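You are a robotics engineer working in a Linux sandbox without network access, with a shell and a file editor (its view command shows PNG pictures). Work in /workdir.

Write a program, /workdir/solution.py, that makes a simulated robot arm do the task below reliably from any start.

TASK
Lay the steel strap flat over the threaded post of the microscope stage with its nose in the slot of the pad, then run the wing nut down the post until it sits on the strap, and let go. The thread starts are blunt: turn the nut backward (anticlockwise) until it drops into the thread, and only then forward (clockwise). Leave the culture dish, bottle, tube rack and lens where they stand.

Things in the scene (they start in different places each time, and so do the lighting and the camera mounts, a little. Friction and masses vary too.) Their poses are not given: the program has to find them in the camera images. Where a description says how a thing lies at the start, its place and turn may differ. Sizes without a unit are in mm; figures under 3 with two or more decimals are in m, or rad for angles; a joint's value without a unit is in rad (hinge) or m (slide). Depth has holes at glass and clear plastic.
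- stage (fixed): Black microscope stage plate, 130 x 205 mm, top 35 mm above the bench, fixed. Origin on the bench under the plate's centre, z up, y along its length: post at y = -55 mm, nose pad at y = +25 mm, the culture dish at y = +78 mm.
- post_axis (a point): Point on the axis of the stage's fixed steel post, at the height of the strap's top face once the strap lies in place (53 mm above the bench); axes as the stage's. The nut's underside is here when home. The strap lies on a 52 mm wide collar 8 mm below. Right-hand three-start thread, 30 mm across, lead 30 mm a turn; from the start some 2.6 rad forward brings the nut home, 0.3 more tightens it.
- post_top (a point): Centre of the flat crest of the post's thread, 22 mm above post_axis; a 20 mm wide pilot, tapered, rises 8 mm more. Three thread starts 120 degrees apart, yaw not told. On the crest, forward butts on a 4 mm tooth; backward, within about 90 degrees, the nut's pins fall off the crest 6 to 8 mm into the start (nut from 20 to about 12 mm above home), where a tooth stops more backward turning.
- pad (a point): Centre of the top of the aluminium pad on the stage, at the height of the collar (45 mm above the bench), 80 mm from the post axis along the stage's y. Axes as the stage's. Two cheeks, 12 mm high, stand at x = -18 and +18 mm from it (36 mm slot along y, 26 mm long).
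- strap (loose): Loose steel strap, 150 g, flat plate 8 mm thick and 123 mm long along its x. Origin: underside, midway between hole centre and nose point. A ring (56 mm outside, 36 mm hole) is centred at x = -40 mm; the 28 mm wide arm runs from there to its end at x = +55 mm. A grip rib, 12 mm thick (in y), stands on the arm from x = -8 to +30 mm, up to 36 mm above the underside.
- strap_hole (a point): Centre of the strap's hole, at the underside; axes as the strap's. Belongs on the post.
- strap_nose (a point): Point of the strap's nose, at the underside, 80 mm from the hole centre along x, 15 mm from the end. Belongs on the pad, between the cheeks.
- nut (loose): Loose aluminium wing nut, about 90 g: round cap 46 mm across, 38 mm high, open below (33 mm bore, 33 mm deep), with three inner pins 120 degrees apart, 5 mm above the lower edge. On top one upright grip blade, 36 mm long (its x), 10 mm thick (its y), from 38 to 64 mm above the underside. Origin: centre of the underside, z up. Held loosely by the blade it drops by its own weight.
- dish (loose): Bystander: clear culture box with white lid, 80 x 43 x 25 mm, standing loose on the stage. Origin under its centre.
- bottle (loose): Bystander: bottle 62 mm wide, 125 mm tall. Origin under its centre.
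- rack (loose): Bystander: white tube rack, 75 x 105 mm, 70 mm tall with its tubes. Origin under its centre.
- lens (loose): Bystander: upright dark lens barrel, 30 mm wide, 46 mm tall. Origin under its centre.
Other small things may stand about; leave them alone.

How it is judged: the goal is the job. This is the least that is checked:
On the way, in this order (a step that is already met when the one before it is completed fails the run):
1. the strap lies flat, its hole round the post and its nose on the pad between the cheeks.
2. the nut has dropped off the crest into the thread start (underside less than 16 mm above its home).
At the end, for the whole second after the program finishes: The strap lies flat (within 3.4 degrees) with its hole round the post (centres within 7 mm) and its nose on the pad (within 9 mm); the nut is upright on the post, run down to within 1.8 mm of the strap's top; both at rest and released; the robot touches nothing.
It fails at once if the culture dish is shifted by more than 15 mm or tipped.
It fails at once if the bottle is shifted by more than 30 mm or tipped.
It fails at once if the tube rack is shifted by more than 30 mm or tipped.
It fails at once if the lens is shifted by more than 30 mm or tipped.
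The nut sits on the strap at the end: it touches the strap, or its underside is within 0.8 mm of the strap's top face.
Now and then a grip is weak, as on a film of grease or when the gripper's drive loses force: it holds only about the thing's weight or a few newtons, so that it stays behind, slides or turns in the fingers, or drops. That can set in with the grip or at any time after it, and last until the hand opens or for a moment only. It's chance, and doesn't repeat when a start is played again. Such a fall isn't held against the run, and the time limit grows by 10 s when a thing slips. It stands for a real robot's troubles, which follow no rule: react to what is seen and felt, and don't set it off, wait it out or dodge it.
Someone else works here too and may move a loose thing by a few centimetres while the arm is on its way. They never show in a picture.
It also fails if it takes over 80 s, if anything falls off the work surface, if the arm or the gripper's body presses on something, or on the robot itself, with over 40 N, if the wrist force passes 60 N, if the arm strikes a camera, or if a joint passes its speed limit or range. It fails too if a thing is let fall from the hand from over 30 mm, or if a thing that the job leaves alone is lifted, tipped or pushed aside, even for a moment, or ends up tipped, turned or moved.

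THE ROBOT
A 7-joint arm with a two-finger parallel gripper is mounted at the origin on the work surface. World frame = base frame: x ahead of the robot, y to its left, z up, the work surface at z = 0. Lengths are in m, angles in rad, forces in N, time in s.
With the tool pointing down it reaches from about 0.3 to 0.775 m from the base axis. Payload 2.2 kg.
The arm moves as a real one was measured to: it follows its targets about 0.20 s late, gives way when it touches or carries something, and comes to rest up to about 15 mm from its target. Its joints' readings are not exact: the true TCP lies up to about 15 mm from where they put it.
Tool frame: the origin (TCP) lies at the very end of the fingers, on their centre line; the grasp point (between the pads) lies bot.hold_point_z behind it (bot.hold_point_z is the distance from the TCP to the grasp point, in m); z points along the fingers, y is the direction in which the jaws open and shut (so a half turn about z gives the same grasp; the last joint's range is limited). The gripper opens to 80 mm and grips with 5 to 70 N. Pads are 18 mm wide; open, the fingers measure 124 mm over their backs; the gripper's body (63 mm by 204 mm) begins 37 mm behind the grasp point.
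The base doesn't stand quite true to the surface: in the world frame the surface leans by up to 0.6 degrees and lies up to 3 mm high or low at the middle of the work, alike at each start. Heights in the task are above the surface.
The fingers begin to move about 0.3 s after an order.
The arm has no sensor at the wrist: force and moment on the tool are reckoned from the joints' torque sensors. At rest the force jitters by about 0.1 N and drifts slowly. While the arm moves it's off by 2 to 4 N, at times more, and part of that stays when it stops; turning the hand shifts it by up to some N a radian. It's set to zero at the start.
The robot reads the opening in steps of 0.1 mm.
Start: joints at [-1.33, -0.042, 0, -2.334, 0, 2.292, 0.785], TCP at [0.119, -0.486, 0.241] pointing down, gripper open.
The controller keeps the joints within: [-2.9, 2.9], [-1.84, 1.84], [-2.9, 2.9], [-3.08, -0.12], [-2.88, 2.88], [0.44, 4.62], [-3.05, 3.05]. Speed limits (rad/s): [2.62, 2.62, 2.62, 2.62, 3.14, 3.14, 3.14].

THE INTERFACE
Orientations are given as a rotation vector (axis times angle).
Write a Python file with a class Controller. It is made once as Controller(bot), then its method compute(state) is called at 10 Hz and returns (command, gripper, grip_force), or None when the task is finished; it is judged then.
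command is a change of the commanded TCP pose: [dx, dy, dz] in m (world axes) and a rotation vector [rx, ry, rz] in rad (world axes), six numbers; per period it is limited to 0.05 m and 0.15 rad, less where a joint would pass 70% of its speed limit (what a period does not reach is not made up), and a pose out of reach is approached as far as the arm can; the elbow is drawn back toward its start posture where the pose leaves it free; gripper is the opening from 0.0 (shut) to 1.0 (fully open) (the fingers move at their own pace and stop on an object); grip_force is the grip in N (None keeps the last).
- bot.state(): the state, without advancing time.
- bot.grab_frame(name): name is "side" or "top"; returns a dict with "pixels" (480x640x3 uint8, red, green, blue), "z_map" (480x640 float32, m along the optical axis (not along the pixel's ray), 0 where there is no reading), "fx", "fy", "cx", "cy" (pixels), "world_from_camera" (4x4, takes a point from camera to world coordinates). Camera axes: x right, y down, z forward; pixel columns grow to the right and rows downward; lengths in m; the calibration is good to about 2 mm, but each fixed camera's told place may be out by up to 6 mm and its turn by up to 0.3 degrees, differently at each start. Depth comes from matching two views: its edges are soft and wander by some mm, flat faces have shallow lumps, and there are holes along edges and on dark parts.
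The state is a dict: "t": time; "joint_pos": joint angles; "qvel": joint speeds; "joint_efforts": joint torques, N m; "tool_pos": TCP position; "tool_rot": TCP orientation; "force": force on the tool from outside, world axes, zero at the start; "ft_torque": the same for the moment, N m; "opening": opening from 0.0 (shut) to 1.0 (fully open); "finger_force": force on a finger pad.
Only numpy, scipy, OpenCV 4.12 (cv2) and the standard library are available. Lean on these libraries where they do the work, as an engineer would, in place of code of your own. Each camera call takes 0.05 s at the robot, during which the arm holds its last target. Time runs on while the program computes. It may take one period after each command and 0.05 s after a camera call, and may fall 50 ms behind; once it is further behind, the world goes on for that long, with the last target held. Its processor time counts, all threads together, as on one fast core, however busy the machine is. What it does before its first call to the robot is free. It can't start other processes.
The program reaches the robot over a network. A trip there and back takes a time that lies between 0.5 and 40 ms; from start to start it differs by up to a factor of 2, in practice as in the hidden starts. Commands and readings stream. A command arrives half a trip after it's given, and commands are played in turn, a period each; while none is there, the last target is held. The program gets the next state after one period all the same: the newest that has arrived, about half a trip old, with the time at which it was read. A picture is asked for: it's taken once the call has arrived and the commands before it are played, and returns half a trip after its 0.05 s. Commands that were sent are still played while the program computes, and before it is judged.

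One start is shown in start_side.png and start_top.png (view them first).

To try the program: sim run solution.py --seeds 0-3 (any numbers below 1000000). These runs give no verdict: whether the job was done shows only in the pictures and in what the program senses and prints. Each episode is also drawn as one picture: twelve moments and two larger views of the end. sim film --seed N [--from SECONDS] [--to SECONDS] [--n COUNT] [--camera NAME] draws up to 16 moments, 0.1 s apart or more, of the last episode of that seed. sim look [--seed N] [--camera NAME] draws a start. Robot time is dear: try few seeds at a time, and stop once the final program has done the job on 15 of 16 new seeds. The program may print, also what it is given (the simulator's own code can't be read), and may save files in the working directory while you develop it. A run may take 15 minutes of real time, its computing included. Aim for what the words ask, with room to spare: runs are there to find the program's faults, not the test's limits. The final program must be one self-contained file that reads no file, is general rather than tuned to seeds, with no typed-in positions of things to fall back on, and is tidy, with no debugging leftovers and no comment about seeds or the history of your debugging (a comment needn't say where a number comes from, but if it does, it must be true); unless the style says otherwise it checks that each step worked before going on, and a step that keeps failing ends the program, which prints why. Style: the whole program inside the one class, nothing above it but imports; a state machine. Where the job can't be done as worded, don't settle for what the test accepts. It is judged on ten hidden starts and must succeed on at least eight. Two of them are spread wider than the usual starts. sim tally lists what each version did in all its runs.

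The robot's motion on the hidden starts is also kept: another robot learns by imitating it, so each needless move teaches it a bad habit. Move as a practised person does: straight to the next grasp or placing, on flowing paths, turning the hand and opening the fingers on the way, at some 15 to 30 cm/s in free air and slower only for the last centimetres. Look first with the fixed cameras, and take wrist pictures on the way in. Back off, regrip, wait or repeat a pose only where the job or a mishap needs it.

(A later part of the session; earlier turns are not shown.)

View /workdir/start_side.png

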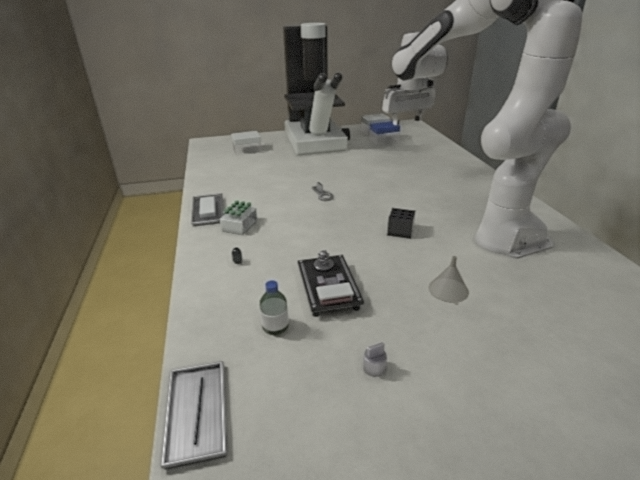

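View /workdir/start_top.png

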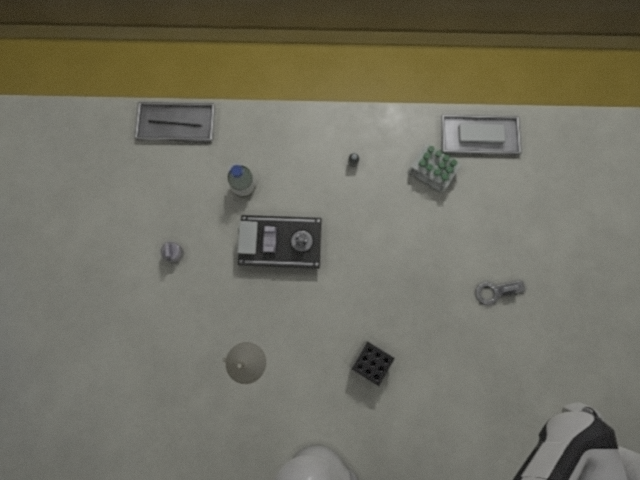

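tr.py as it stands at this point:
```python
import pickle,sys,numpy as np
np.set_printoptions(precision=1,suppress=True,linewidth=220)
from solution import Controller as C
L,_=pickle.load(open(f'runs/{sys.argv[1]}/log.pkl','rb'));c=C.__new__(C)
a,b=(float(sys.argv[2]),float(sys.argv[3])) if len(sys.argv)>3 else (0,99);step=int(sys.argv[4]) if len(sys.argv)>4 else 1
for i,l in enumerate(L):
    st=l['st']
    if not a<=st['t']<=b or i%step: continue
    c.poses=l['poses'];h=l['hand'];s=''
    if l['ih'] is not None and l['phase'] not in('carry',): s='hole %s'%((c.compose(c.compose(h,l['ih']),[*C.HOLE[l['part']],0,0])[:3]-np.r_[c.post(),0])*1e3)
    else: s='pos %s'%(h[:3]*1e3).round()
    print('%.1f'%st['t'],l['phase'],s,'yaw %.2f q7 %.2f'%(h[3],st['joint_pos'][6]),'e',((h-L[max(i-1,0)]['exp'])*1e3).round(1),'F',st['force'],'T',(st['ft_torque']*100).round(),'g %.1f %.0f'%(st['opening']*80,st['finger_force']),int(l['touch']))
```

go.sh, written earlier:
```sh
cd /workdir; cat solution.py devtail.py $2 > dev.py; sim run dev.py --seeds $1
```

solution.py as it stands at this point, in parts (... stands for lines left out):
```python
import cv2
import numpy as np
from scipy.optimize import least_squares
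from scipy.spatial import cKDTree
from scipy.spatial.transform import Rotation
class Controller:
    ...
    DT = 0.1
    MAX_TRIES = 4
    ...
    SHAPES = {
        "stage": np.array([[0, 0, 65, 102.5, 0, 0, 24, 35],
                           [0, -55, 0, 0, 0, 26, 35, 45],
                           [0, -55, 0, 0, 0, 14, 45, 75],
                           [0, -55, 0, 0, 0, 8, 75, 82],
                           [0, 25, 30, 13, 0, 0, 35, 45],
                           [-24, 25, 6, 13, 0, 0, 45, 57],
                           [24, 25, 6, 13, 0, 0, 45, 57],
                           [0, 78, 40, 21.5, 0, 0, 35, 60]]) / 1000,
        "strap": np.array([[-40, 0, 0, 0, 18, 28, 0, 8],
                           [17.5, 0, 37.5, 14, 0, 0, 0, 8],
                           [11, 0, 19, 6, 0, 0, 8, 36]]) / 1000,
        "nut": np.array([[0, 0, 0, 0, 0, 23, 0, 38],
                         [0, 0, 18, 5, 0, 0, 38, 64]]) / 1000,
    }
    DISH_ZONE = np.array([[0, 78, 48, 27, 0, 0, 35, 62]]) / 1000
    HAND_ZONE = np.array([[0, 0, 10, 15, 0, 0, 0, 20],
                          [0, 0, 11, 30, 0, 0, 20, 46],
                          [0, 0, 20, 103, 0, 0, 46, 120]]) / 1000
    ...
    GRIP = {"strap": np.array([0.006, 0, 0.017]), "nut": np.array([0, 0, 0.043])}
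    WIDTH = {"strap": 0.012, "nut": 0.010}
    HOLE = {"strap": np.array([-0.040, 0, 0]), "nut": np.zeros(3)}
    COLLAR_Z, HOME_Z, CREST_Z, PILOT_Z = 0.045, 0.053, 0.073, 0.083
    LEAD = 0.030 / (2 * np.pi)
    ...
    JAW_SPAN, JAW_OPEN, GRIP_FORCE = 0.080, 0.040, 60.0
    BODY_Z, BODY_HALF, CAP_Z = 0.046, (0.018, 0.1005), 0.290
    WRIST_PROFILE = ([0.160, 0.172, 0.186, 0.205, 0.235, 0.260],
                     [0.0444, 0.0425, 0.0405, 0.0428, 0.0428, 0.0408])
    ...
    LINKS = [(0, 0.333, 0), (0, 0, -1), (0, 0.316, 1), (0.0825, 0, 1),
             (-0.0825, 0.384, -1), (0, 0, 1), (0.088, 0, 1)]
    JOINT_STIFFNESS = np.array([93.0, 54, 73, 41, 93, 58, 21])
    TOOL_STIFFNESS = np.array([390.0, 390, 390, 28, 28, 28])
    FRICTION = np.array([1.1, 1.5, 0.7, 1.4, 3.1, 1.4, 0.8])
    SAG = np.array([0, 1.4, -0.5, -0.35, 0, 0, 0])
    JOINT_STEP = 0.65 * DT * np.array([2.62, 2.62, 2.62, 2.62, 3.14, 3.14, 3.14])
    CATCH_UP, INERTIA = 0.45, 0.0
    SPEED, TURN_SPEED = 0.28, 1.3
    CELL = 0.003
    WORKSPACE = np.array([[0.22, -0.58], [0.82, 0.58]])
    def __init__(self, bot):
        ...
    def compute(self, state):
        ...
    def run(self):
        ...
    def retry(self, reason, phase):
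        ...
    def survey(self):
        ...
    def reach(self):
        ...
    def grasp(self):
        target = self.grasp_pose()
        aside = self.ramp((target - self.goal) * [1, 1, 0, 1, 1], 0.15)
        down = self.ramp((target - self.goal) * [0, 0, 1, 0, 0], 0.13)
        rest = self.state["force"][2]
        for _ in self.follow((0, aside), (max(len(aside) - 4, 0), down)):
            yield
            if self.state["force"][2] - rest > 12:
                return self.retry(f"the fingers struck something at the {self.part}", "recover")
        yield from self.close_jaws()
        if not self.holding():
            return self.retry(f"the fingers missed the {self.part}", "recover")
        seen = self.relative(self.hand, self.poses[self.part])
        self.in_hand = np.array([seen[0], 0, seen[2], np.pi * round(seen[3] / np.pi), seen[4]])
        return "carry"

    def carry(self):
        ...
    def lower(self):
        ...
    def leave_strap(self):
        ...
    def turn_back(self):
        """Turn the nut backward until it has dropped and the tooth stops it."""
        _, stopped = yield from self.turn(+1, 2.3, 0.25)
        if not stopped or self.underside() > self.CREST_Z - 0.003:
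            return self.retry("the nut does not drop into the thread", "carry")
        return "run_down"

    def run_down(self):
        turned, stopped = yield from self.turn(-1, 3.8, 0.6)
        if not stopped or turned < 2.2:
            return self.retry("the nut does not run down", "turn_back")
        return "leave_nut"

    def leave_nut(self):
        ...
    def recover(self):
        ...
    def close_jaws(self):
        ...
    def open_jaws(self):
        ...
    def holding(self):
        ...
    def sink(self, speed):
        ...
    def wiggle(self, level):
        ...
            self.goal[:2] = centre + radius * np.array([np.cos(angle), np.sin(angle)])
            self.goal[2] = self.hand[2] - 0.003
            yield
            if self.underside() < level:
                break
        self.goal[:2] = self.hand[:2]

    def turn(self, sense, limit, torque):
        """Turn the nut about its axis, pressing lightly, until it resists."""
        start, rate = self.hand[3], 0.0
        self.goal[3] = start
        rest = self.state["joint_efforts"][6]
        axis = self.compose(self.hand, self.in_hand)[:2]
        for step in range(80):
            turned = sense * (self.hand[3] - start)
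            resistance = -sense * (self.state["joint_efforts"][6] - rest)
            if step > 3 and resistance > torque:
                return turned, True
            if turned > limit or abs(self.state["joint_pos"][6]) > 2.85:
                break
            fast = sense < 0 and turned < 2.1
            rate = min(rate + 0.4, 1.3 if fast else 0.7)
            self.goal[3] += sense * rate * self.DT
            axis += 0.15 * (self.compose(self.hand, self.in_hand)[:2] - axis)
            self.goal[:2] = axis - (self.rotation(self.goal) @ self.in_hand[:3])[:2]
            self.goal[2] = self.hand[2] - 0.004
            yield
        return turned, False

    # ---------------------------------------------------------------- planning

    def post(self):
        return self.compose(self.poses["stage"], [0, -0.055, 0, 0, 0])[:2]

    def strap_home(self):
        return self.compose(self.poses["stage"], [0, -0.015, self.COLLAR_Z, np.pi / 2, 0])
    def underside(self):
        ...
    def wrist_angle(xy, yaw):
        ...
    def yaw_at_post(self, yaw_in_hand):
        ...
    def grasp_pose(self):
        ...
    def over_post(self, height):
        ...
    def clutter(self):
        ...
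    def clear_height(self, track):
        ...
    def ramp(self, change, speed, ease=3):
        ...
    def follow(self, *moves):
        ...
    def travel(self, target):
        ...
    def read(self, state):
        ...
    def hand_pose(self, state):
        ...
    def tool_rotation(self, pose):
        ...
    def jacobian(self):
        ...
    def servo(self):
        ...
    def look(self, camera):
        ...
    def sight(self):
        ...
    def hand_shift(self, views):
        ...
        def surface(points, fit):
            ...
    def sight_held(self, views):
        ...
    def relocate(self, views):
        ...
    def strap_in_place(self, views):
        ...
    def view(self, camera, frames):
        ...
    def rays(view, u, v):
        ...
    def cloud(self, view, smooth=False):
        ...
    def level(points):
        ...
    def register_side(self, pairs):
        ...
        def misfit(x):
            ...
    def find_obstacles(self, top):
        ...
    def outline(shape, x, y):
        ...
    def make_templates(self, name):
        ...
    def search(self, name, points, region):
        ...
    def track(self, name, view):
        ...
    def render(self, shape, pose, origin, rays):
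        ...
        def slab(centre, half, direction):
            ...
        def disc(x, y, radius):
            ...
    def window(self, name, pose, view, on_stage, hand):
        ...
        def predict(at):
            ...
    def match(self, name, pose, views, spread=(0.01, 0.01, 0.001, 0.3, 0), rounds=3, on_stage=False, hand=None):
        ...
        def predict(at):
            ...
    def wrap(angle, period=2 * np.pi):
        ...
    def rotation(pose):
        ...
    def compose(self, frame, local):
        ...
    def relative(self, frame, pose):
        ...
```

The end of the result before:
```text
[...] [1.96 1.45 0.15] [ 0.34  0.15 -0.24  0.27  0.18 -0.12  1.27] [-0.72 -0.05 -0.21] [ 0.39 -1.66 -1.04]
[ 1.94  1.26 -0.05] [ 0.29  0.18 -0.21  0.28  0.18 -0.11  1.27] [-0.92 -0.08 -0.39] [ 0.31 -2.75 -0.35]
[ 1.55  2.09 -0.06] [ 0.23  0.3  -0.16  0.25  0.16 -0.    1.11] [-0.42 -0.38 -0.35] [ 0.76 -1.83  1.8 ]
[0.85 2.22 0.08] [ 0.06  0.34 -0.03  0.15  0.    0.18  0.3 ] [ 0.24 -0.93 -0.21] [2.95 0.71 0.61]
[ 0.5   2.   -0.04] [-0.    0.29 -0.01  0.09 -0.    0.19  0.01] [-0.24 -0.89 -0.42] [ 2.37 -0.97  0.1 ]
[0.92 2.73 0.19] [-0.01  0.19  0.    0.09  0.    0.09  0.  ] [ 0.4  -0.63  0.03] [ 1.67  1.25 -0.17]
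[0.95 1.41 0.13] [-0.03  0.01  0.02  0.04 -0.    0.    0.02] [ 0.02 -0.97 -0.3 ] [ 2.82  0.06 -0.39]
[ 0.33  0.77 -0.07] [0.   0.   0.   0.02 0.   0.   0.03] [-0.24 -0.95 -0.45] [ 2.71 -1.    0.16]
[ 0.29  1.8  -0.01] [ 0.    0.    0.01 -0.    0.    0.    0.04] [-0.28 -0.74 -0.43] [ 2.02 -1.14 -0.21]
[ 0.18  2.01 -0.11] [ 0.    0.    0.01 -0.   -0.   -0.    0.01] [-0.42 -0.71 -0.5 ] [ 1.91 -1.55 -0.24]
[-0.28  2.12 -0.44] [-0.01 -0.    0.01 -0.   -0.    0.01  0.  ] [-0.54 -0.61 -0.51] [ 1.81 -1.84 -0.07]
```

```bash
cd /workdir; python3 - <<'E'
s=open('solution.py').read()
s=s.replace("0.45, 0.0\n","0.55, 0.008\n").replace("[0, 0, 1, 0, 0], 0.13)","[0, 0, 1, 0, 0], 0.12, 6)")
a=s.index('    def turn(self');b=s.index('    # ---------------------------------------------------------------- planning')
s=s[:a]+'''    def turn(self, sense, limit):
        """Turn the nut about its axis, pressing lightly, until it resists."""
        start, rate = self.hand[3], 0.0
        self.goal[3] = self.last_goal[3] = self.expected[3] = start
        axis = self.compose(self.hand, self.in_hand)[:2]
        for step in range(80):
            turned = sense * (self.hand[3] - start)
            if step > 3 and sense * (self.expected[3] - self.hand[3]) > 0.06:
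                return turned, True
            if turned > limit or abs(self.state["joint_pos"][6]) > 2.85:
                break
            wanted = 0.6 if sense > 0 else np.interp(turned, [1.9, 2.4], [1.3, 0.4])
            rate = min(rate + 0.3, wanted)
            self.goal[3] += sense * rate * self.DT
            axis += 0.15 * (self.compose(self.hand, self.in_hand)[:2] - axis)
            self.goal[:2] = axis - (self.rotation(self.goal) @ self.in_hand[:3])[:2]
            self.goal[2] = self.hand[2] - 0.004
            yield
        return turned, False

'''+s[b:]
s=s.replace("(+1, 2.3, 0.25)","(+1, 2.3)").replace("(-1, 3.8, 0.6)","(-1, 3.8)")
open('solution.py','w').write(s)
E
bash go.sh 5; python3 tr.py 120335 5 99
```

```text
seed 5: ran (23.02 s, 1.41 s of it while the program computed)
  peaks (forces smoothed over 0.04 s; joint_speed as a share of its limit): {'wrist_N': 11.11, 'joint_speed': 0.5}
  printed:
    reloc 0.9253696 0.0228310502283105 [  1.9   1.1   0.1 -21.3   0. ]
    held [   5.4    0.   -16.  3141.6    1.4] [   5.7    2.1  -16.8 3141.9    1.7]
    strap [  4.    1.1  -1.5   7.9 -21. ] 0.07575757575757576
    reloc 0.9903323 0.001451378809869376 [  0.5  -0.1   1.8 106.7   0. ]
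    21.6 s: the fingers struck something at the nut; trying again.
    id 120335
seed 5 drawn, picture: /workdir/pics/film_13_5.png
1 run
5.1 grasp pos [ 525. -314.   94.] yaw -0.40 q7 0.73 e [-1.1 -0.9 -2.5 -1.9  1.4] F [-1.  -2.5  1.9] T [-41.  40.  34.] g 40.0 0 0
5.2 grasp pos [ 525. -314.   86.] yaw -0.39 q7 0.73 e [-1.3 -0.8 -4.  -0.5  1.1] F [-1.  -2.9  2. ] T [-50.  38.  32.] g 40.0 0 0
5.3 grasp pos [ 526. -313.   77.] yaw -0.39 q7 0.73 e [-0.8  0.1 -5.2  2.   1.5] F [-0.8 -3.   1.8] T [-53.  31.  32.] g 40.0 0 0
5.4 grasp pos [ 526. -312.   66.] yaw -0.39 q7 0.73 e [-0.3  1.2 -5.8  1.6  1.9] F [-0.2 -2.7  0.4] T [-78.   6.  18.] g 40.0 0 0
5.5 grasp pos [ 526. -312.   56.] yaw -0.39 q7 0.73 e [-0.4  1.2 -6.  -0.2  1.9] F [-0.2 -4.1 -0.9] T [-139.    2.   25.] g 40.0 0 0
5.6 grasp pos [ 526. -313.   46.] yaw -0.40 q7 0.73 e [-0.9  0.2 -6.1 -1.9  1.9] F [-0.  -4.3 -0.6] T [-137.   -1.   20.] g 40.0 0 0
5.7 grasp pos [ 525. -313.   36.] yaw -0.40 q7 0.73 e [-1.3 -0.3 -6.1 -1.   2.6] F [-0.6 -4.7 -1.1] T [-150.    6.   31.] g 40.0 0 0
5.8 grasp pos [ 526. -313.   27.] yaw -0.39 q7 0.73 e [-0.8  0.4 -5.6  0.5  3.3] F [-0.2 -4.   0.2] T [-110.   11.   26.] g 40.0 0 0
5.9 grasp pos [ 527. -312.   21.] yaw -0.39 q7 0.73 e [-0.1  1.1 -4.6  0.4  3.6] F [-1.1 -3.7  0.5] T [-91.  36.  42.] g 40.0 0 0
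6.0 grasp pos [ 527. -312.   18.] yaw -0.39 q7 0.72 e [ 0.3  0.7 -3.7  0.6  3.5] F [-0.4 -3.   0.5] T [-72.  18.  23.] g 40.0 0 0
6.1 grasp pos [ 527. -313.   16.] yaw -0.39 q7 0.72 e [ 0.3 -0.  -2.9  0.6  3.2] F [-0.1 -3.1  0.5] T [-75.  10.  18.] g 40.0 0 0
6.2 grasp pos [ 527. -314.   16.] yaw -0.39 q7 0.71 e [ 0.1 -0.5 -1.9  0.6  2.7] F [-0.6 -2.9  0.4] T [-73.  18.  23.] g 40.0 0 0
6.3 grasp pos [ 527. -314.   16.] yaw -0.39 q7 0.71 e [-0.  -0.7 -1.5  0.7  2.6] F [-0.5 -2.9  0.4] T [-77.  18.  24.] g 36.6 0 0
6.4 grasp pos [ 527. -314.   16.] yaw -0.39 q7 0.71 e [ 0.1 -0.5 -1.3  0.6  2.5] F [-0.5 -2.9  0.6] T [-75.  16.  23.] g 27.7 0 0
6.5 grasp pos [ 527. -313.   16.] yaw -0.39 q7 0.71 e [ 0.3 -0.3 -1.3  0.   2. ] F [-0.5 -2.5  0.5] T [-66.  16.  22.] g 17.8 0 0
6.6 grasp pos [ 527. -313.   16.] yaw -0.39 q7 0.71 e [ 0.7 -0.2 -0.9 -0.2  1. ] F [-0.5 -2.7 -0.4] T [-68.  21.  24.] g 11.5 60 0
6.7 carry pos [ 527. -313.   16.] yaw -0.39 q7 0.70 e [ 0.7 -0.1 -1.  -0.   1.4] F [-0.2 -3.2 -0.3] T [-84.   8.  21.] g 11.5 60 0
6.8 carry pos [ 527. -313.   16.] yaw -0.39 q7 0.70 e [ 0.6 -0.1 -1.1  0.2  1.6] F [-0.5 -2.9  0.6] T [-81.  15.  21.] g 11.5 60 0
6.9 carry pos [ 527. -313.   17.] yaw -0.39 q7 0.70 e [ 0.9 -0.3 -0.5  0.4  0.6] F [-0.6 -2.9 -1.6] T [-86.  18.  23.] g 11.5 60 0
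7.0 carry pos [ 529. -314.   21.] yaw -0.39 q7 0.70 e [ 2.1 -1.   0.9  0.5 -2.8] F [-0.9 -2.  -3.1] T [-76.  24.  28.] g 11.5 60 0
7.1 carry pos [ 530. -315.   32.] yaw -0.39 q7 0.69 e [ 3.3 -2.3  2.8 -0.2 -2.2] F [-1.9 -3.  -3. ] T [-102.   52.   47.] g 11.5 60 0
7.2 carry pos [ 531. -317.   49.] yaw -0.39 q7 0.68 e [ 4.9 -3.9  4.6 -0.8 -1.6] F [-1.8 -4.  -2.4] T [-137.   50.   53.] g 11.5 60 0
7.3 carry pos [ 533. -318.   69.] yaw -0.40 q7 0.68 e [ 6.2 -4.9  6.4 -3.9 -1.6] F [-2.3 -5.4 -1.8] T [-158.   72.   69.] g 11.5 60 0
7.4 carry pos [ 534. -315.   89.] yaw -0.41 q7 0.69 e [ 7.6 -3.3  7.9 -7.1 -1.5] F [-1.2 -4.6 -2.6] T [-144.   32.   41.] g 11.7 37 0
7.5 carry pos [ 537. -306.  109.] yaw -0.44 q7 0.74 e [  9.4   1.    8.7 -19.7  -0.8] F [-1.9 -3.6 -1.5] T [-81.  56.  45.] g 11.7 37 0
7.6 carry pos [ 541. -288.  128.] yaw -0.51 q7 0.83 e [ 11.8   6.7   8.2 -33.5  -0.5] F [-1.  -4.1 -1.4] T [-114.   31.   29.] g 11.7 37 0
7.7 carry pos [ 546. -264.  143.] yaw -0.59 q7 0.95 e [ 14.1  12.1   5.6 -41.6  -4.6] F [-0.9 -3.9  0. ] T [-112.   37.   37.] g 11.7 37 0
7.8 carry pos [ 549. -237.  149.] yaw -0.69 q7 1.09 e [ 14.   16.6   1.7 -44.7  -4.5] F [-1.  -1.4 -0.7] T [-48.  37.  25.] g 11.7 37 0
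7.9 carry pos [ 551. -209.  151.] yaw -0.80 q7 1.23 e [ 11.8  19.6  -1.1 -46.2   1.5] F [-0.9 -2.1 -1.5] T [-63.  27.  13.] g 11.7 37 0
8.0 carry pos [ 553. -182.  152.] yaw -0.90 q7 1.39 e [  9.9  21.   -2.4 -47.3   4.7] F [ 0.3 -1.  -1.7] T [-43.  -1.  -9.] g 11.7 37 0
8.1 carry pos [ 555. -155.  152.] yaw -1.01 q7 1.54 e [  8.6  21.6  -2.9 -48.1   4.6] F [-0.2 -0.9 -0.2] T [-5. -1.  2.] g 11.7 37 0
8.2 carry pos [ 558. -129.  152.] yaw -1.13 q7 1.69 e [  7.3  21.8  -3.3 -48.7   4. ] F [-0.1 -1.5 -0.2] T [-20. -13. -13.] g 11.7 37 0
8.3 carry pos [ 561. -103.  152.] yaw -1.24 q7 1.85 e [  6.1  22.   -3.6 -49.    3.2] F [ 0.4 -1.  -1.6] T [-34. -12. -21.] g 11.7 37 0
8.4 carry pos [563. -76. 152.] yaw -1.35 q7 2.01 e [  5.   22.1  -3.7 -49.3   2.4] F [ 2.2 -2.7 -2.1] T [-85. -66. -68.] g 11.7 37 0
8.5 carry pos [566. -50. 152.] yaw -1.46 q7 2.16 e [  4.   22.4  -3.5 -49.3   1.9] F [ 2.5  0.  -1.3] T [ -3. -74. -34.] g 11.7 37 0
8.6 carry pos [568. -24. 152.] yaw -1.56 q7 2.31 e [  1.9  22.4  -3.5 -46.8   1.7] F [ 2.5  0.6 -1.6] T [  4. -66. -25.] g 11.7 37 0
8.7 carry pos [569.  -0. 153.] yaw -1.66 q7 2.45 e [ -0.7  20.5  -3.  -38.2   1.7] F [ 2.7  0.3 -1.4] T [-10. -90. -42.] g 11.7 37 0
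8.8 carry pos [571.  16. 154.] yaw -1.73 q7 2.55 e [ -1.9  16.   -2.  -24.1   1. ] F [ 1.5  0.4 -0.6] T [ -7. -51. -30.] g 11.7 37 0
8.9 carry pos [572.  25. 153.] yaw -1.78 q7 2.61 e [ -2.7  10.5  -2.3 -10.5  -0.3] F [ 2.5 -0.6 -0.1] T [-35. -90. -54.] g 11.7 37 0
9.0 carry pos [573.  27. 149.] yaw -1.80 q7 2.64 e [-3.7  5.7 -3.8 -0.6 -2.5] F [ 2.5 -1.2 -0.7] T [-42. -87. -50.] g 11.7 37 0
9.1 carry pos [573.  27. 144.] yaw -1.81 q7 2.65 e [-4.   2.3 -4.9  7.7 -3.1] F [ 2.5 -0.4 -1.1] T [ -4. -96. -27.] g 11.7 37 0
9.2 carry pos [573.  27. 140.] yaw -1.81 q7 2.65 e [-3.5  0.  -4.9 12.7 -3.6] F [ 3.   0.1 -0.4] T [  14. -124.  -21.] g 11.7 37 0
9.4 carry pos [576.  26. 136.] yaw -1.82 q7 2.65 e [-1.5 -1.5 -7.2  7.9 -3.4] F [ 3.3 -0.3  0.9] T [   8. -148.  -29.] g 11.7 37 0
9.5 carry pos [576.  26. 132.] yaw -1.82 q7 2.66 e [-0.8 -1.9 -5.5  4.  -3.2] F [ 2.9 -1.   0.2] T [ -14. -128.  -39.] g 11.7 37 0
9.7 carry pos [571.  25. 131.] yaw -1.83 q7 2.66 e [-6.5 -2.7 -2.8  2.6 -3. ] F [ 3.2 -0.5  0.2] T [  -0. -136.  -34.] g 11.7 37 0
10.0 lower hole [ -5.5  -1.2 111.3] yaw -1.82 q7 2.67 e [-0.5  0.9 -4.8  3.2 -3.9] F [ 3.5 -0.7 -0.4] T [ -14. -140.  -42.] g 11.7 37 0
10.1 lower hole [ -5.5  -1.2 111. ] yaw -1.82 q7 2.67 e [-0.5  0.9 -3.5  3.1 -3.9] F [ 3.7 -0.7 -0.4] T [ -15. -136.  -42.] g 11.7 37 0
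10.2 lower hole [ -5.3  -1.4 111.1] yaw -1.83 q7 2.67 e [-0.3  0.7 -3.4  2.7 -3.7] F [ 3.7 -0.6 -0.5] T [ -11. -136.  -38.] g 11.7 37 0
10.3 lower hole [ -4.8  -1.6 110.1] yaw -1.83 q7 2.67 e [-0.1  0.4 -3.   2.4 -3.2] F [ 4.1 -0.7 -0.3] T [ -19. -141.  -44.] g 11.7 37 0
10.4 lower hole [ -4.4  -1.5 106.9] yaw -1.83 q7 2.67 e [-0.6  0.  -2.9  2.4 -2.7] F [ 3.3 -0.1 -0.7] T [   2. -119.  -27.] g 11.7 37 0
10.5 lower hole [ -3.6  -1.4 102.7] yaw -1.83 q7 2.67 e [-1.  -0.2 -3.   2.5 -2.5] F [ 2.9  0.5 -1.1] T [ 23. -98. -10.] g 11.7 37 0
10.6 lower hole [-2.6 -1.1 98.2] yaw -1.83 q7 2.67 e [-1.1 -0.4 -2.9  2.9 -2.5] F [ 3.1  0.  -1.5] T [   2. -105.  -25.] g 11.7 37 0
10.7 lower hole [-1.5 -0.7 94.6] yaw -1.82 q7 2.67 e [-1.  -0.4 -3.2  3.3 -2.4] F [ 3.8 -0.8 -0.7] T [ -21. -131.  -43.] g 11.7 37 0
10.8 lower hole [-0.8 -0.7 91. ] yaw -1.82 q7 2.67 e [-0.7 -0.5 -3.6  3.2 -2. ] F [3.  0.1 0.2] T [  18. -130.  -20.] g 11.7 37 0
10.9 lower hole [-0.4 -0.7 87.7] yaw -1.82 q7 2.67 e [-0.3 -0.5 -3.9  3.1 -1.9] F [ 2.5 -0.4  0.1] T [   0. -117.  -28.] g 11.7 37 0
11.0 lower hole [-0.2 -0.7 84.5] yaw -1.82 q7 2.67 e [-0.2 -0.6 -4.1  2.9 -1.7] F [ 2.9 -0.5 -0.1] T [  -6. -121.  -31.] g 11.7 37 0
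11.1 lower hole [-0.3 -0.8 81.5] yaw -1.83 q7 2.67 e [-0.3 -0.7 -4.1  2.8 -1.8] F [ 3.3 -0.5 -1. ] T [ -12. -114.  -34.] g 11.7 37 0
11.2 lower hole [-0.3 -0.8 78.7] yaw -1.83 q7 2.67 e [-0.4 -0.7 -3.8  2.9 -1.8] F [ 3.7 -0.6  0.3] T [ -17. -130.  -41.] g 11.7 37 0
11.3 lower hole [ 0.  -0.4 76.9] yaw -1.82 q7 2.67 e [-0.1 -0.3 -2.6  3.2 -1.2] F [ 3.9 -0.4  0.4] T [ -16. -129.  -44.] g 11.7 37 0
11.4 lower hole [ 0.2 -0.1 75. ] yaw -1.82 q7 2.67 e [ 0.  -0.  -1.5  3.5 -0.8] F [3.7 0.4 0.4] T [   4. -119.  -29.] g 11.7 37 0
11.5 lower hole [ 0.4  0.  72.9] yaw -1.82 q7 2.67 e [ 0.2  0.1 -0.5  3.5 -0.2] F [3.4 0.5 0.4] T [   5. -108.  -30.] g 11.7 37 0
11.6 lower hole [ 0.5  0.3 70.5] yaw -1.82 q7 2.67 e [0.3 0.3 0.  3.9 0.2] F [3.7 1.  0.7] T [  26. -121.  -19.] g 11.7 37 0
11.7 lower hole [ 0.6  0.7 67.6] yaw -1.82 q7 2.67 e [0.3 0.7 0.1 4.5 0.5] F [3.1 1.  0.9] T [  24. -107.  -20.] g 11.7 37 0
11.8 lower hole [ 1.5  1.2 66.1] yaw -1.82 q7 2.67 e [1.2 1.2 1.7 5.1 1.4] F [1.3 0.7 4. ] T [ 13. -47. -19.] g 11.7 37 1
11.9 lower hole [ 2.4  1.4 65.9] yaw -1.82 q7 2.67 e [2.1 1.4 4.5 5.4 2. ] F [1.2 1.1 5.3] T [ 20. -42. -19.] g 11.7 37 1
12.0 lower hole [ 3.1  1.6 65.6] yaw -1.82 q7 2.67 e [2.9 1.6 7.2 5.5 2.7] F [0.5 1.1 7.4] T [ 25. -32. -19.] g 11.7 37 1
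12.1 lower hole [ 3.3  2.  65.1] yaw -1.82 q7 2.67 e [3.1 2.  9.8 5.3 2.8] F [0.4 1.  8.4] T [ 17. -24. -22.] g 11.7 37 1
12.2 lower hole [ 3.7  2.3 65.4] yaw -1.82 q7 2.67 e [ 3.4  2.3 13.1  5.6  2.7] F [-0.4  2.   1.1] T [ 40. -11. -18.] g 11.7 36 1
12.3 lower hole [ 3.6  2.4 65.6] yaw -1.82 q7 2.67 e [2.2 2.4 7.6 5.6 1.7] F [-0.1  0.4  4.8] T [ -1.  -8. -24.] g 11.7 37 1
12.4 lower hole [ 3.4  2.8 65.3] yaw -1.82 q7 2.67 e [1.7 2.3 5.  4.7 1.6] F [ 2.1 -0.3  3.6] T [-17. -60. -29.] g 11.7 37 1
12.5 lower hole [ 3.4  3.1 65.3] yaw -1.82 q7 2.67 e [2.  1.7 3.8 3.2 1.1] F [ 2.2 -0.5  2.6] T [-18. -62. -29.] g 11.7 37 1
12.6 lower hole [ 3.3  3.2 65.3] yaw -1.83 q7 2.67 e [2.8 1.2 3.2 2.7 1. ] F [ 2.  -0.1  2.5] T [-10. -59. -28.] g 11.7 37 1
12.7 lower hole [ 3.3  3.1 65.3] yaw -1.83 q7 2.67 e [3.9 1.1 3.1 2.7 1. ] F [1.8 0.4 3.1] T [  2. -53. -29.] g 11.7 37 1
12.8 lower hole [ 3.3  3.  65.3] yaw -1.83 q7 2.67 e [4.9 1.5 3.  2.1 1.3] F [1.7 1.2 3.1] T [ 16. -49. -28.] g 11.7 37 1
12.9 lower hole [ 3.3  3.  65.2] yaw -1.83 q7 2.67 e [5.6 2.5 3.  0.8 2. ] F [1.6 2.2 3.5] T [ 37. -48. -26.] g 11.7 37 1
13.0 lower hole [ 3.3  2.9 65.2] yaw -1.83 q7 2.67 e [ 5.6  3.7  3.  -0.1  2.4] F [0.8 2.7 3.4] T [ 48. -29. -25.] g 11.7 37 1
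13.1 lower hole [ 3.3  2.9 65.3] yaw -1.83 q7 2.67 e [ 4.9  4.9  3.1 -0.2  2.4] F [0.5 2.2 2.3] T [ 33. -23. -27.] g 11.7 37 1
13.2 lower hole [ 3.3  2.8 65.4] yaw -1.83 q7 2.67 e [ 3.6  5.5  3.2 -0.3  1.9] F [0.9 1.2 1. ] T [ 11. -31. -29.] g 11.7 37 1
13.3 lower hole [ 3.4  2.9 65.5] yaw -1.83 q7 2.67 e [ 2.2  5.4  3.2 -0.3  1.1] F [0.7 0.1 1. ] T [ -8. -28. -37.] g 11.7 37 1
13.4 lower hole [ 3.5  3.  65.5] yaw -1.83 q7 2.67 e [1.  4.6 3.2 0.3 0.1] F [ 0.3 -0.9  1.3] T [-32. -12. -33.] g 11.7 37 1
13.5 lower hole [ 3.5  3.4 65.5] yaw -1.83 q7 2.67 e [ 0.3  3.5  3.   1.7 -1.1] F [ 2.  -1.  -0.1] T [-39. -50. -38.] g 11.7 36 1
13.6 lower hole [ 3.5  4.2 65.6] yaw -1.83 q7 2.67 e [ 0.6  2.7  3.   1.9 -1.4] F [ 2.4 -1.  -0.6] T [-38. -64. -39.] g 11.7 37 1
13.7 lower hole [ 3.3  4.3 65.3] yaw -1.83 q7 2.67 e [ 1.7  1.4  2.7  1.5 -1.1] F [ 2.1 -0.9  1.1] T [-39. -55. -38.] g 11.7 37 1
13.8 lower hole [ 2.1  4.1 64.1] yaw -1.83 q7 2.67 e [ 2.2  0.7  1.5  1.4 -1.2] F [3.1 0.5 0.8] T [ -5. -83. -32.] g 11.7 37 1
13.9 lower hole [ 1.8  3.9 63.9] yaw -1.83 q7 2.67 e [3.9 0.9 1.4 0.4 0.3] F [3.7 1.4 0.8] T [  12. -100.  -38.] g 11.7 37 1
14.0 lower hole [ 1.8  3.4 63.7] yaw -1.83 q7 2.67 e [ 5.3  1.8  1.5 -1.9  1.6] F [3.2 2.3 1.5] T [ 37. -95. -42.] g 11.7 37 1
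14.1 lower hole [ 1.8  2.8 63.7] yaw -1.83 q7 2.67 e [ 5.8  3.2  2.2 -3.1  2.7] F [2.6 3.2 1.9] T [ 54. -82. -40.] g 11.7 37 1
14.2 lower hole [ 2.2  2.2 63.9] yaw -1.83 q7 2.67 e [ 5.4  4.6  2.9 -3.3  3.3] F [2.7 3.1 0.7] T [ 55. -85. -37.] g 11.7 37 1
14.3 lower hole [ 2.9  1.9 64. ] yaw -1.83 q7 2.67 e [ 4.4  5.7  3.1 -3.7  3.3] F [1.4 1.8 1.3] T [ 26. -41. -29.] g 11.7 37 1
14.4 lower hole [ 3.   1.9 64.1] yaw -1.83 q7 2.67 e [ 2.3  6.   3.3 -3.7  1.9] F [0.7 1.  0.7] T [ 11. -26. -29.] g 11.7 37 1
14.5 lower hole [ 3.2  2.4 64.1] yaw -1.83 q7 2.67 e [ 0.3  5.5  3.1 -2.8  0.7] F [ 0.3 -0.5  1. ] T [-17. -20. -28.] g 11.7 37 1
14.6 lower hole [ 3.3  3.3 63.9] yaw -1.83 q7 2.67 e [-1.   4.5  2.9 -1.  -0.1] F [ 2.8 -0.3 -0.8] T [-13. -72. -27.] g 11.7 36 1
14.7 lower hole [ 3.1  4.8 63.7] yaw -1.83 q7 2.67 e [-1.3  3.5  2.6  1.  -1. ] F [ 2.4 -1.  -1.8] T [-35. -66. -36.] g 11.7 36 1
14.8 lower hole [ 2.3  5.8 62.9] yaw -1.83 q7 2.67 e [-1.   2.3  1.7  1.8 -1.1] F [ 2.2 -0.7 -0.8] T [-25. -76. -35.] g 11.7 37 1
14.9 lower hole [ 0.8  5.4 61.2] yaw -1.83 q7 2.67 e [-0.2  0.7  0.2  1.4 -1. ] F [ 2.2 -1.  -0.4] T [-24. -87. -36.] g 11.7 37 1
15.0 lower hole [-1.2  4.  59.2] yaw -1.83 q7 2.67 e [ 0.6 -0.7 -1.6 -0.9 -0.8] F [ 1.7 -0.3 -0. ] T [ -6. -81. -26.] g 11.7 37 1
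15.1 lower hole [-2.9  0.9 57.5] yaw -1.83 q7 2.67 e [ 1.3 -2.2 -2.8 -4.9 -0.7] F [1.3 1.6 1.4] T [ 36. -58. -27.] g 11.7 37 1
15.2 lower hole [-2.9 -1.1 57.1] yaw -1.83 q7 2.67 e [ 2.5 -1.8 -2.1 -4.3 -0.3] F [ 1.   0.3 -0.5] T [ 10. -44. -12.] g 11.7 37 1
15.3 lower hole [-2.9 -3.  56.3] yaw -1.83 q7 2.66 e [ 2.  -0.7 -1.2 -1.9 -1.3] F [ 1.2  0.6 -1.2] T [ 15. -49. -11.] g 11.7 37 1
15.4 lower hole [-1.5 -3.9 55.5] yaw -1.83 q7 2.66 e [ 1.5  0.8 -0.4 -0.7 -1.7] F [ 1.   0.6 -1.5] T [ 16. -38. -16.] g 11.7 37 1
15.5 lower hole [ 0.1 -3.7 54.5] yaw -1.83 q7 2.66 e [ 0.3  2.  -0.5 -0.5 -2.2] F [-1.6  1.7 -0.7] T [ 36.  16. -31.] g 11.7 37 1
15.6 lower hole [ 0.7 -2.7 52.7] yaw -1.83 q7 2.66 e [-2.2  2.4 -1.4  0.8 -3.4] F [-1.3  0.5 -1. ] T [ 16.   8. -26.] g 11.7 37 1
15.7 lower hole [ 0.7 -0.6 50.8] yaw -1.83 q7 2.66 e [-4.4  2.3 -2.5  0.8 -4.2] F [ 0.8 -1.4 -0.8] T [-34. -42. -33.] g 11.7 37 1
15.8 lower hole [ 0.5  1.9 50.1] yaw -1.83 q7 2.67 e [-5.4  1.7 -2.3  1.3 -4.4] F [ 1.2 -2.8 -0.9] T [-62. -57. -18.] g 11.7 37 1
15.9 lower hole [ 0.6  2.3 50. ] yaw -1.83 q7 2.67 e [-4.2 -0.9 -0.9 -1.  -3.9] F [ 0.6 -2.4  0.7] T [-51. -38. -15.] g 11.7 37 1
16.0 lower hole [ 0.4  2.3 49.2] yaw -1.83 q7 2.67 e [-1.9 -2.9  0.1 -1.6 -2.6] F [ 1.7 -1.1 -0.4] T [-19. -58. -17.] g 11.7 37 1
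16.1 lower hole [ 0.   2.4 48.6] yaw -1.83 q7 2.67 e [ 0.8 -3.4  0.7 -1.6 -1. ] F [ 2.  -0.3  0.9] T [-12. -68. -20.] g 11.7 37 0
16.2 lower hole [ 0.1  2.4 48.6] yaw -1.83 q7 2.67 e [ 3.8 -2.2  1.3 -1.7 -0.5] F [ 0.9 -0.6  0. ] T [-19. -46. -23.] g 11.7 37 0
16.3 lower hole [ 0.8  2.4 48.4] yaw -1.83 q7 2.67 e [ 2.2 -1.   3.  -1.6 -0.3] F [ 1.7 -1.2  3. ] T [-32. -59. -26.] g 11.7 37 0
16.4 lower hole [ 0.7  2.3 48. ] yaw -1.83 q7 2.67 e [ 1.1 -0.5  5.1 -1.8 -0.2] F [ 1.5 -0.6  3.3] T [-20. -54. -27.] g 11.7 37 0
16.5 leave_strap hole [ 0.8  2.3 46.2] yaw -1.83 q7 2.67 e [ 0.7 -0.2  6.1 -1.7  0.1] F [ 1.9 -0.9  3.9] T [-28. -77. -40.] g 11.7 37 1
16.6 leave_strap hole [ 1.4  2.4 44.3] yaw -1.83 q7 2.67 e [ 1.1 -0.1  7.2 -1.7  1.1] F [ 1.7 -0.6  5.6] T [-11. -78. -17.] g 11.8 35 1
16.7 leave_strap hole [ 1.9  2.4 44.7] yaw -1.83 q7 2.67 e [ 1.5 -0.1 10.5 -1.9  1.3] F [ 2.3 -0.6 -1.5] T [ -5. -85. -18.] g 11.7 35 1
16.8 leave_strap hole [ 1.6  2.2 44.7] yaw -1.83 q7 2.67 e [ 1.1 -0.2  4.  -1.   0.9] F [ 2.2 -0.8  1.2] T [-16. -86. -27.] g 11.7 37 1
16.9 leave_strap hole [ 1.8  2.2 44.4] yaw -1.83 q7 2.67 e [ 1.1 -0.1  0.7 -0.7  0.8] F [-1.9 -0.5  5.3] T [ -3. -11. -24.] g 15.1 2 1
17.0 reach pos [579.  31.  61.] yaw -1.83 q7 2.67 e [ 1.6 -0.2 -0.3 -0.5  1.1] F [ 1.7 -0.7  1.1] T [-11. -80. -26.] g 24.1 0 0
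17.1 reach pos [579.  31.  61.] yaw -1.83 q7 2.67 e [ 2.1 -0.1 -0.4 -0.5  1. ] F [ 1.7 -0.8  1.3] T [-15. -72. -25.] g 34.0 0 0
17.2 reach pos [579.  31.  62.] yaw -1.83 q7 2.67 e [ 2.4 -0.1  0.1 -0.4  0.5] F [ 2.1 -0.1  0.4] T [  2. -78. -17.] g 39.2 0 0
17.3 reach pos [579.  31.  65.] yaw -1.83 q7 2.67 e [ 2.1 -0.2  1.  -0.2 -0.7] F [ 1.7  0.1 -1. ] T [  4. -61. -12.] g 39.9 0 0
17.4 reach pos [579.  31.  76.] yaw -1.82 q7 2.66 e [ 2.7  0.   3.   6.6 -1.1] F [ 1.5 -1.  -0.7] T [-15. -53. -18.] g 40.0 0 0
17.5 reach pos [580.  36.  91.] yaw -1.78 q7 2.63 e [ 4.6  2.1  5.2 20.   2.1] F [ 3.1 -1.8 -1.1] T [-44. -72. -39.] g 40.0 0 0
17.6 reach pos [577.  47. 107.] yaw -1.71 q7 2.57 e [ 5.6  5.8  6.1 35.   6.8] F [ 2.2 -1.4 -0.2] T [-29. -51. -29.] g 40.0 0 0
17.7 reach pos [572.  61. 120.] yaw -1.60 q7 2.50 e [ 5.8  9.6  5.  47.1  8.1] F [ 2.8 -1.5  1.1] T [-39. -79. -47.] g 40.0 0 0
17.8 reach pos [563.  77. 126.] yaw -1.49 q7 2.43 e [ 4.1 12.2  2.4 54.5  5.8] F [ 0.9 -0.9 -0.8] T [-46. -12. -26.] g 40.0 0 0
17.9 reach pos [553.  92. 128.] yaw -1.37 q7 2.34 e [ 1.4 13.4  0.4 58.6  3.1] F [ 2.4 -0.6 -0.2] T [-15. -71. -42.] g 40.0 0 0
18.0 reach pos [544. 106. 129.] yaw -1.24 q7 2.26 e [-0.7 13.8 -0.4 60.7  1.9] F [ 1.5 -1.1 -0.5] T [-50. -35. -37.] g 40.0 0 0
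18.1 reach pos [535. 121. 129.] yaw -1.12 q7 2.17 e [-1.8 13.7 -0.6 61.6  1.3] F [ 0.1 -1.6  0.6] T [-38.  -8. -11.] g 40.0 0 0
18.2 reach pos [526. 135. 130.] yaw -0.99 q7 2.08 e [-2.4 13.5 -0.9 62.1  0.8] F [-1.  -2.7  1.2] T [-57.  18.  -1.] g 40.0 0 0
18.3 reach pos [518. 150. 129.] yaw -0.87 q7 1.99 e [-3.  13.3 -1.2 62.4  0.5] F [-0.4 -1.1  0.4] T [-24.   3.   1.] g 40.0 0 0
18.4 reach pos [510. 164. 129.] yaw -0.74 q7 1.90 e [-3.4 13.1 -1.3 62.7  0.3] F [-0.2 -1.9 -0. ] T [-52.   6.   2.] g 40.0 0 0
18.5 reach pos [502. 179. 129.] yaw -0.62 q7 1.81 e [-3.8 13.  -1.2 62.8 -0. ] F [ 0.1 -3.  -0.2] T [-85.  -2.   2.] g 40.0 0 0
18.6 reach pos [493. 193. 130.] yaw -0.49 q7 1.72 e [-4.2 12.9 -1.1 63.  -0.3] F [-1.9 -2.8  0.4] T [-74.  56.  46.] g 40.0 0 0
18.7 reach pos [485. 208. 130.] yaw -0.37 q7 1.63 e [-4.5 12.8 -0.9 63.1 -0.8] F [-0.6 -3.2  0.3] T [-87.  20.  31.] g 40.0 0 0
18.8 reach pos [477. 222. 130.] yaw -0.24 q7 1.54 e [-4.9 12.5 -0.7 63.1 -1.2] F [-1.1 -4.3  0.4] T [-120.   36.   54.] g 40.0 0 0
18.9 reach pos [469. 237. 130.] yaw -0.11 q7 1.45 e [-5.2 12.3 -0.5 63.3 -1.6] F [-1.  -4.   1.5] T [-93.  49.  62.] g 40.0 0 0
19.0 reach pos [461. 251. 131.] yaw 0.01 q7 1.36 e [-5.5 12.1 -0.3 63.3 -2. ] F [-2.1 -5.2  0.2] T [-150.   70.  101.] g 40.0 0 0
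19.1 reach pos [453. 266. 131.] yaw 0.13 q7 1.28 e [-5.6 11.5  0.  61.  -2.4] F [-1.5 -4.9 -0.2] T [-150.   45.   94.] g 40.0 0 0
19.2 reach pos [446. 278. 131.] yaw 0.25 q7 1.20 e [-5.3  9.8  0.4 52.4 -3. ] F [-2.3 -3.6  0.6] T [-105.   77.   93.] g 40.0 0 0
19.3 reach pos [441. 286. 131.] yaw 0.33 q7 1.13 e [-4.2  6.6  0.6 36.7 -3. ] F [-1.  -4.6  0.2] T [-151.   27.  100.] g 40.0 0 0
19.4 reach pos [438. 290. 131.] yaw 0.38 q7 1.09 e [-2.3  2.4  0.7 18.9 -3.2] F [ 0.  -5.6  0.9] T [-171.    3.  102.] g 40.0 0 0
19.5 reach pos [438. 292. 128.] yaw 0.40 q7 1.07 e [-0.7 -0.1  0.2  2.1 -3.8] F [ 0.5 -7.   1. ] T [-199.    3.  120.] g 40.0 0 0
19.6 reach pos [437. 293. 123.] yaw 0.40 q7 1.07 e [ -0.6  -0.7  -0.6 -11.1  -2.9] F [ 1.  -6.   1.1] T [-167.   -6.   97.] g 40.0 0 0
19.7 reach pos [436. 295. 119.] yaw 0.41 q7 1.07 e [ -1.3  -0.2  -1.  -15.   -1.6] F [ 0.9 -5.7  1.6] T [-153.    5.   95.] g 40.0 0 0
19.9 reach pos [436. 295. 114.] yaw 0.41 q7 1.06 e [ -0.9  -0.5  -4.  -10.5  -2.2] F [ 0.1 -6.   1.4] T [-165.   25.  109.] g 40.0 0 0
20.1 reach pos [437. 293. 109.] yaw 0.42 q7 1.05 e [ 0.6 -2.1 -2.7 -7.6 -1.5] F [-0.6 -6.1  0.8] T [-164.   37.  111.] g 40.0 0 0
20.3 grasp pos [443. 289. 109.] yaw 0.42 q7 1.05 e [ 6.  -6.9  0.3 -5.8 -2.4] F [-0.6 -6.   1.4] T [-159.   49.  113.] g 40.0 0 0
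20.6 grasp pos [442. 290. 104.] yaw 0.43 q7 1.05 e [ 0.3 -0.1 -3.2 -1.  -2.4] F [-0.1 -6.   0.9] T [-169.   25.  111.] g 40.0 0 0
20.7 grasp pos [442. 290. 104.] yaw 0.43 q7 1.05 e [ 1.1 -0.9 -1.4 -0.5 -2.3] F [-0.2 -6.5  1. ] T [-176.   31.  115.] g 40.0 0 0
20.8 grasp pos [441. 291. 104.] yaw 0.43 q7 1.05 e [ 0.6  0.  -1.5  2.2 -2.6] F [-0.3 -6.6  1.3] T [-181.   37.  120.] g 40.0 0 0
20.9 grasp pos [440. 294. 102.] yaw 0.43 q7 1.06 e [ 0.6  0.6 -2.1  5.3 -3.9] F [-0.9 -6.6  1.9] T [-185.   56.  131.] g 40.0 0 0
21.0 grasp pos [438. 295.  97.] yaw 0.43 q7 1.06 e [ 0.6  0.7 -3.3  6.7 -4.6] F [-1.5 -6.6  1.9] T [-185.   70.  135.] g 40.0 0 0
21.1 grasp pos [438. 296.  90.] yaw 0.43 q7 1.06 e [ 0.5  0.7 -4.3  6.3 -5.2] F [-0.2 -6.6  1. ] T [-192.   22.  124.] g 40.0 0 0
21.2 grasp pos [437. 296.  81.] yaw 0.43 q7 1.06 e [-0.1  0.5 -4.9  5.3 -5. ] F [-0.5 -7.   1.4] T [-198.   43.  130.] g 40.0 0 0
21.3 grasp pos [436. 295.  71.] yaw 0.43 q7 1.06 e [-0.9 -0.  -5.2  4.3 -4.2] F [ 0.3 -6.5  1.3] T [-177.   20.  113.] g 40.0 0 0
21.4 grasp pos [435. 295.  61.] yaw 0.43 q7 1.06 e [-1.5 -0.6 -5.   3.7 -3. ] F [ 0.  -5.2  1. ] T [-141.   28.   93.] g 40.0 0 0
21.5 grasp pos [435. 295.  52.] yaw 0.43 q7 1.06 e [-1.8 -0.6 -4.3  2.9 -1.4] F [ 0.  -5.1  1.2] T [-131.   22.   87.] g 40.0 0 0
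21.6 recover pos [436. 295.  47.] yaw 0.43 q7 1.06 e [-1.1 -0.3 -2.7  1.4 -1.1] F [-4.4 -8.8 21.3] T [-274.   90.   98.] g 40.0 12 0
21.7 None pos [438. 296.  47.] yaw 0.43 q7 1.06 e [ 1.2  0.1  2.1 -0.3 -4.4] F [-1.5 -6.6  7.5] T [-197.   43.   98.] g 40.0 4 0
```

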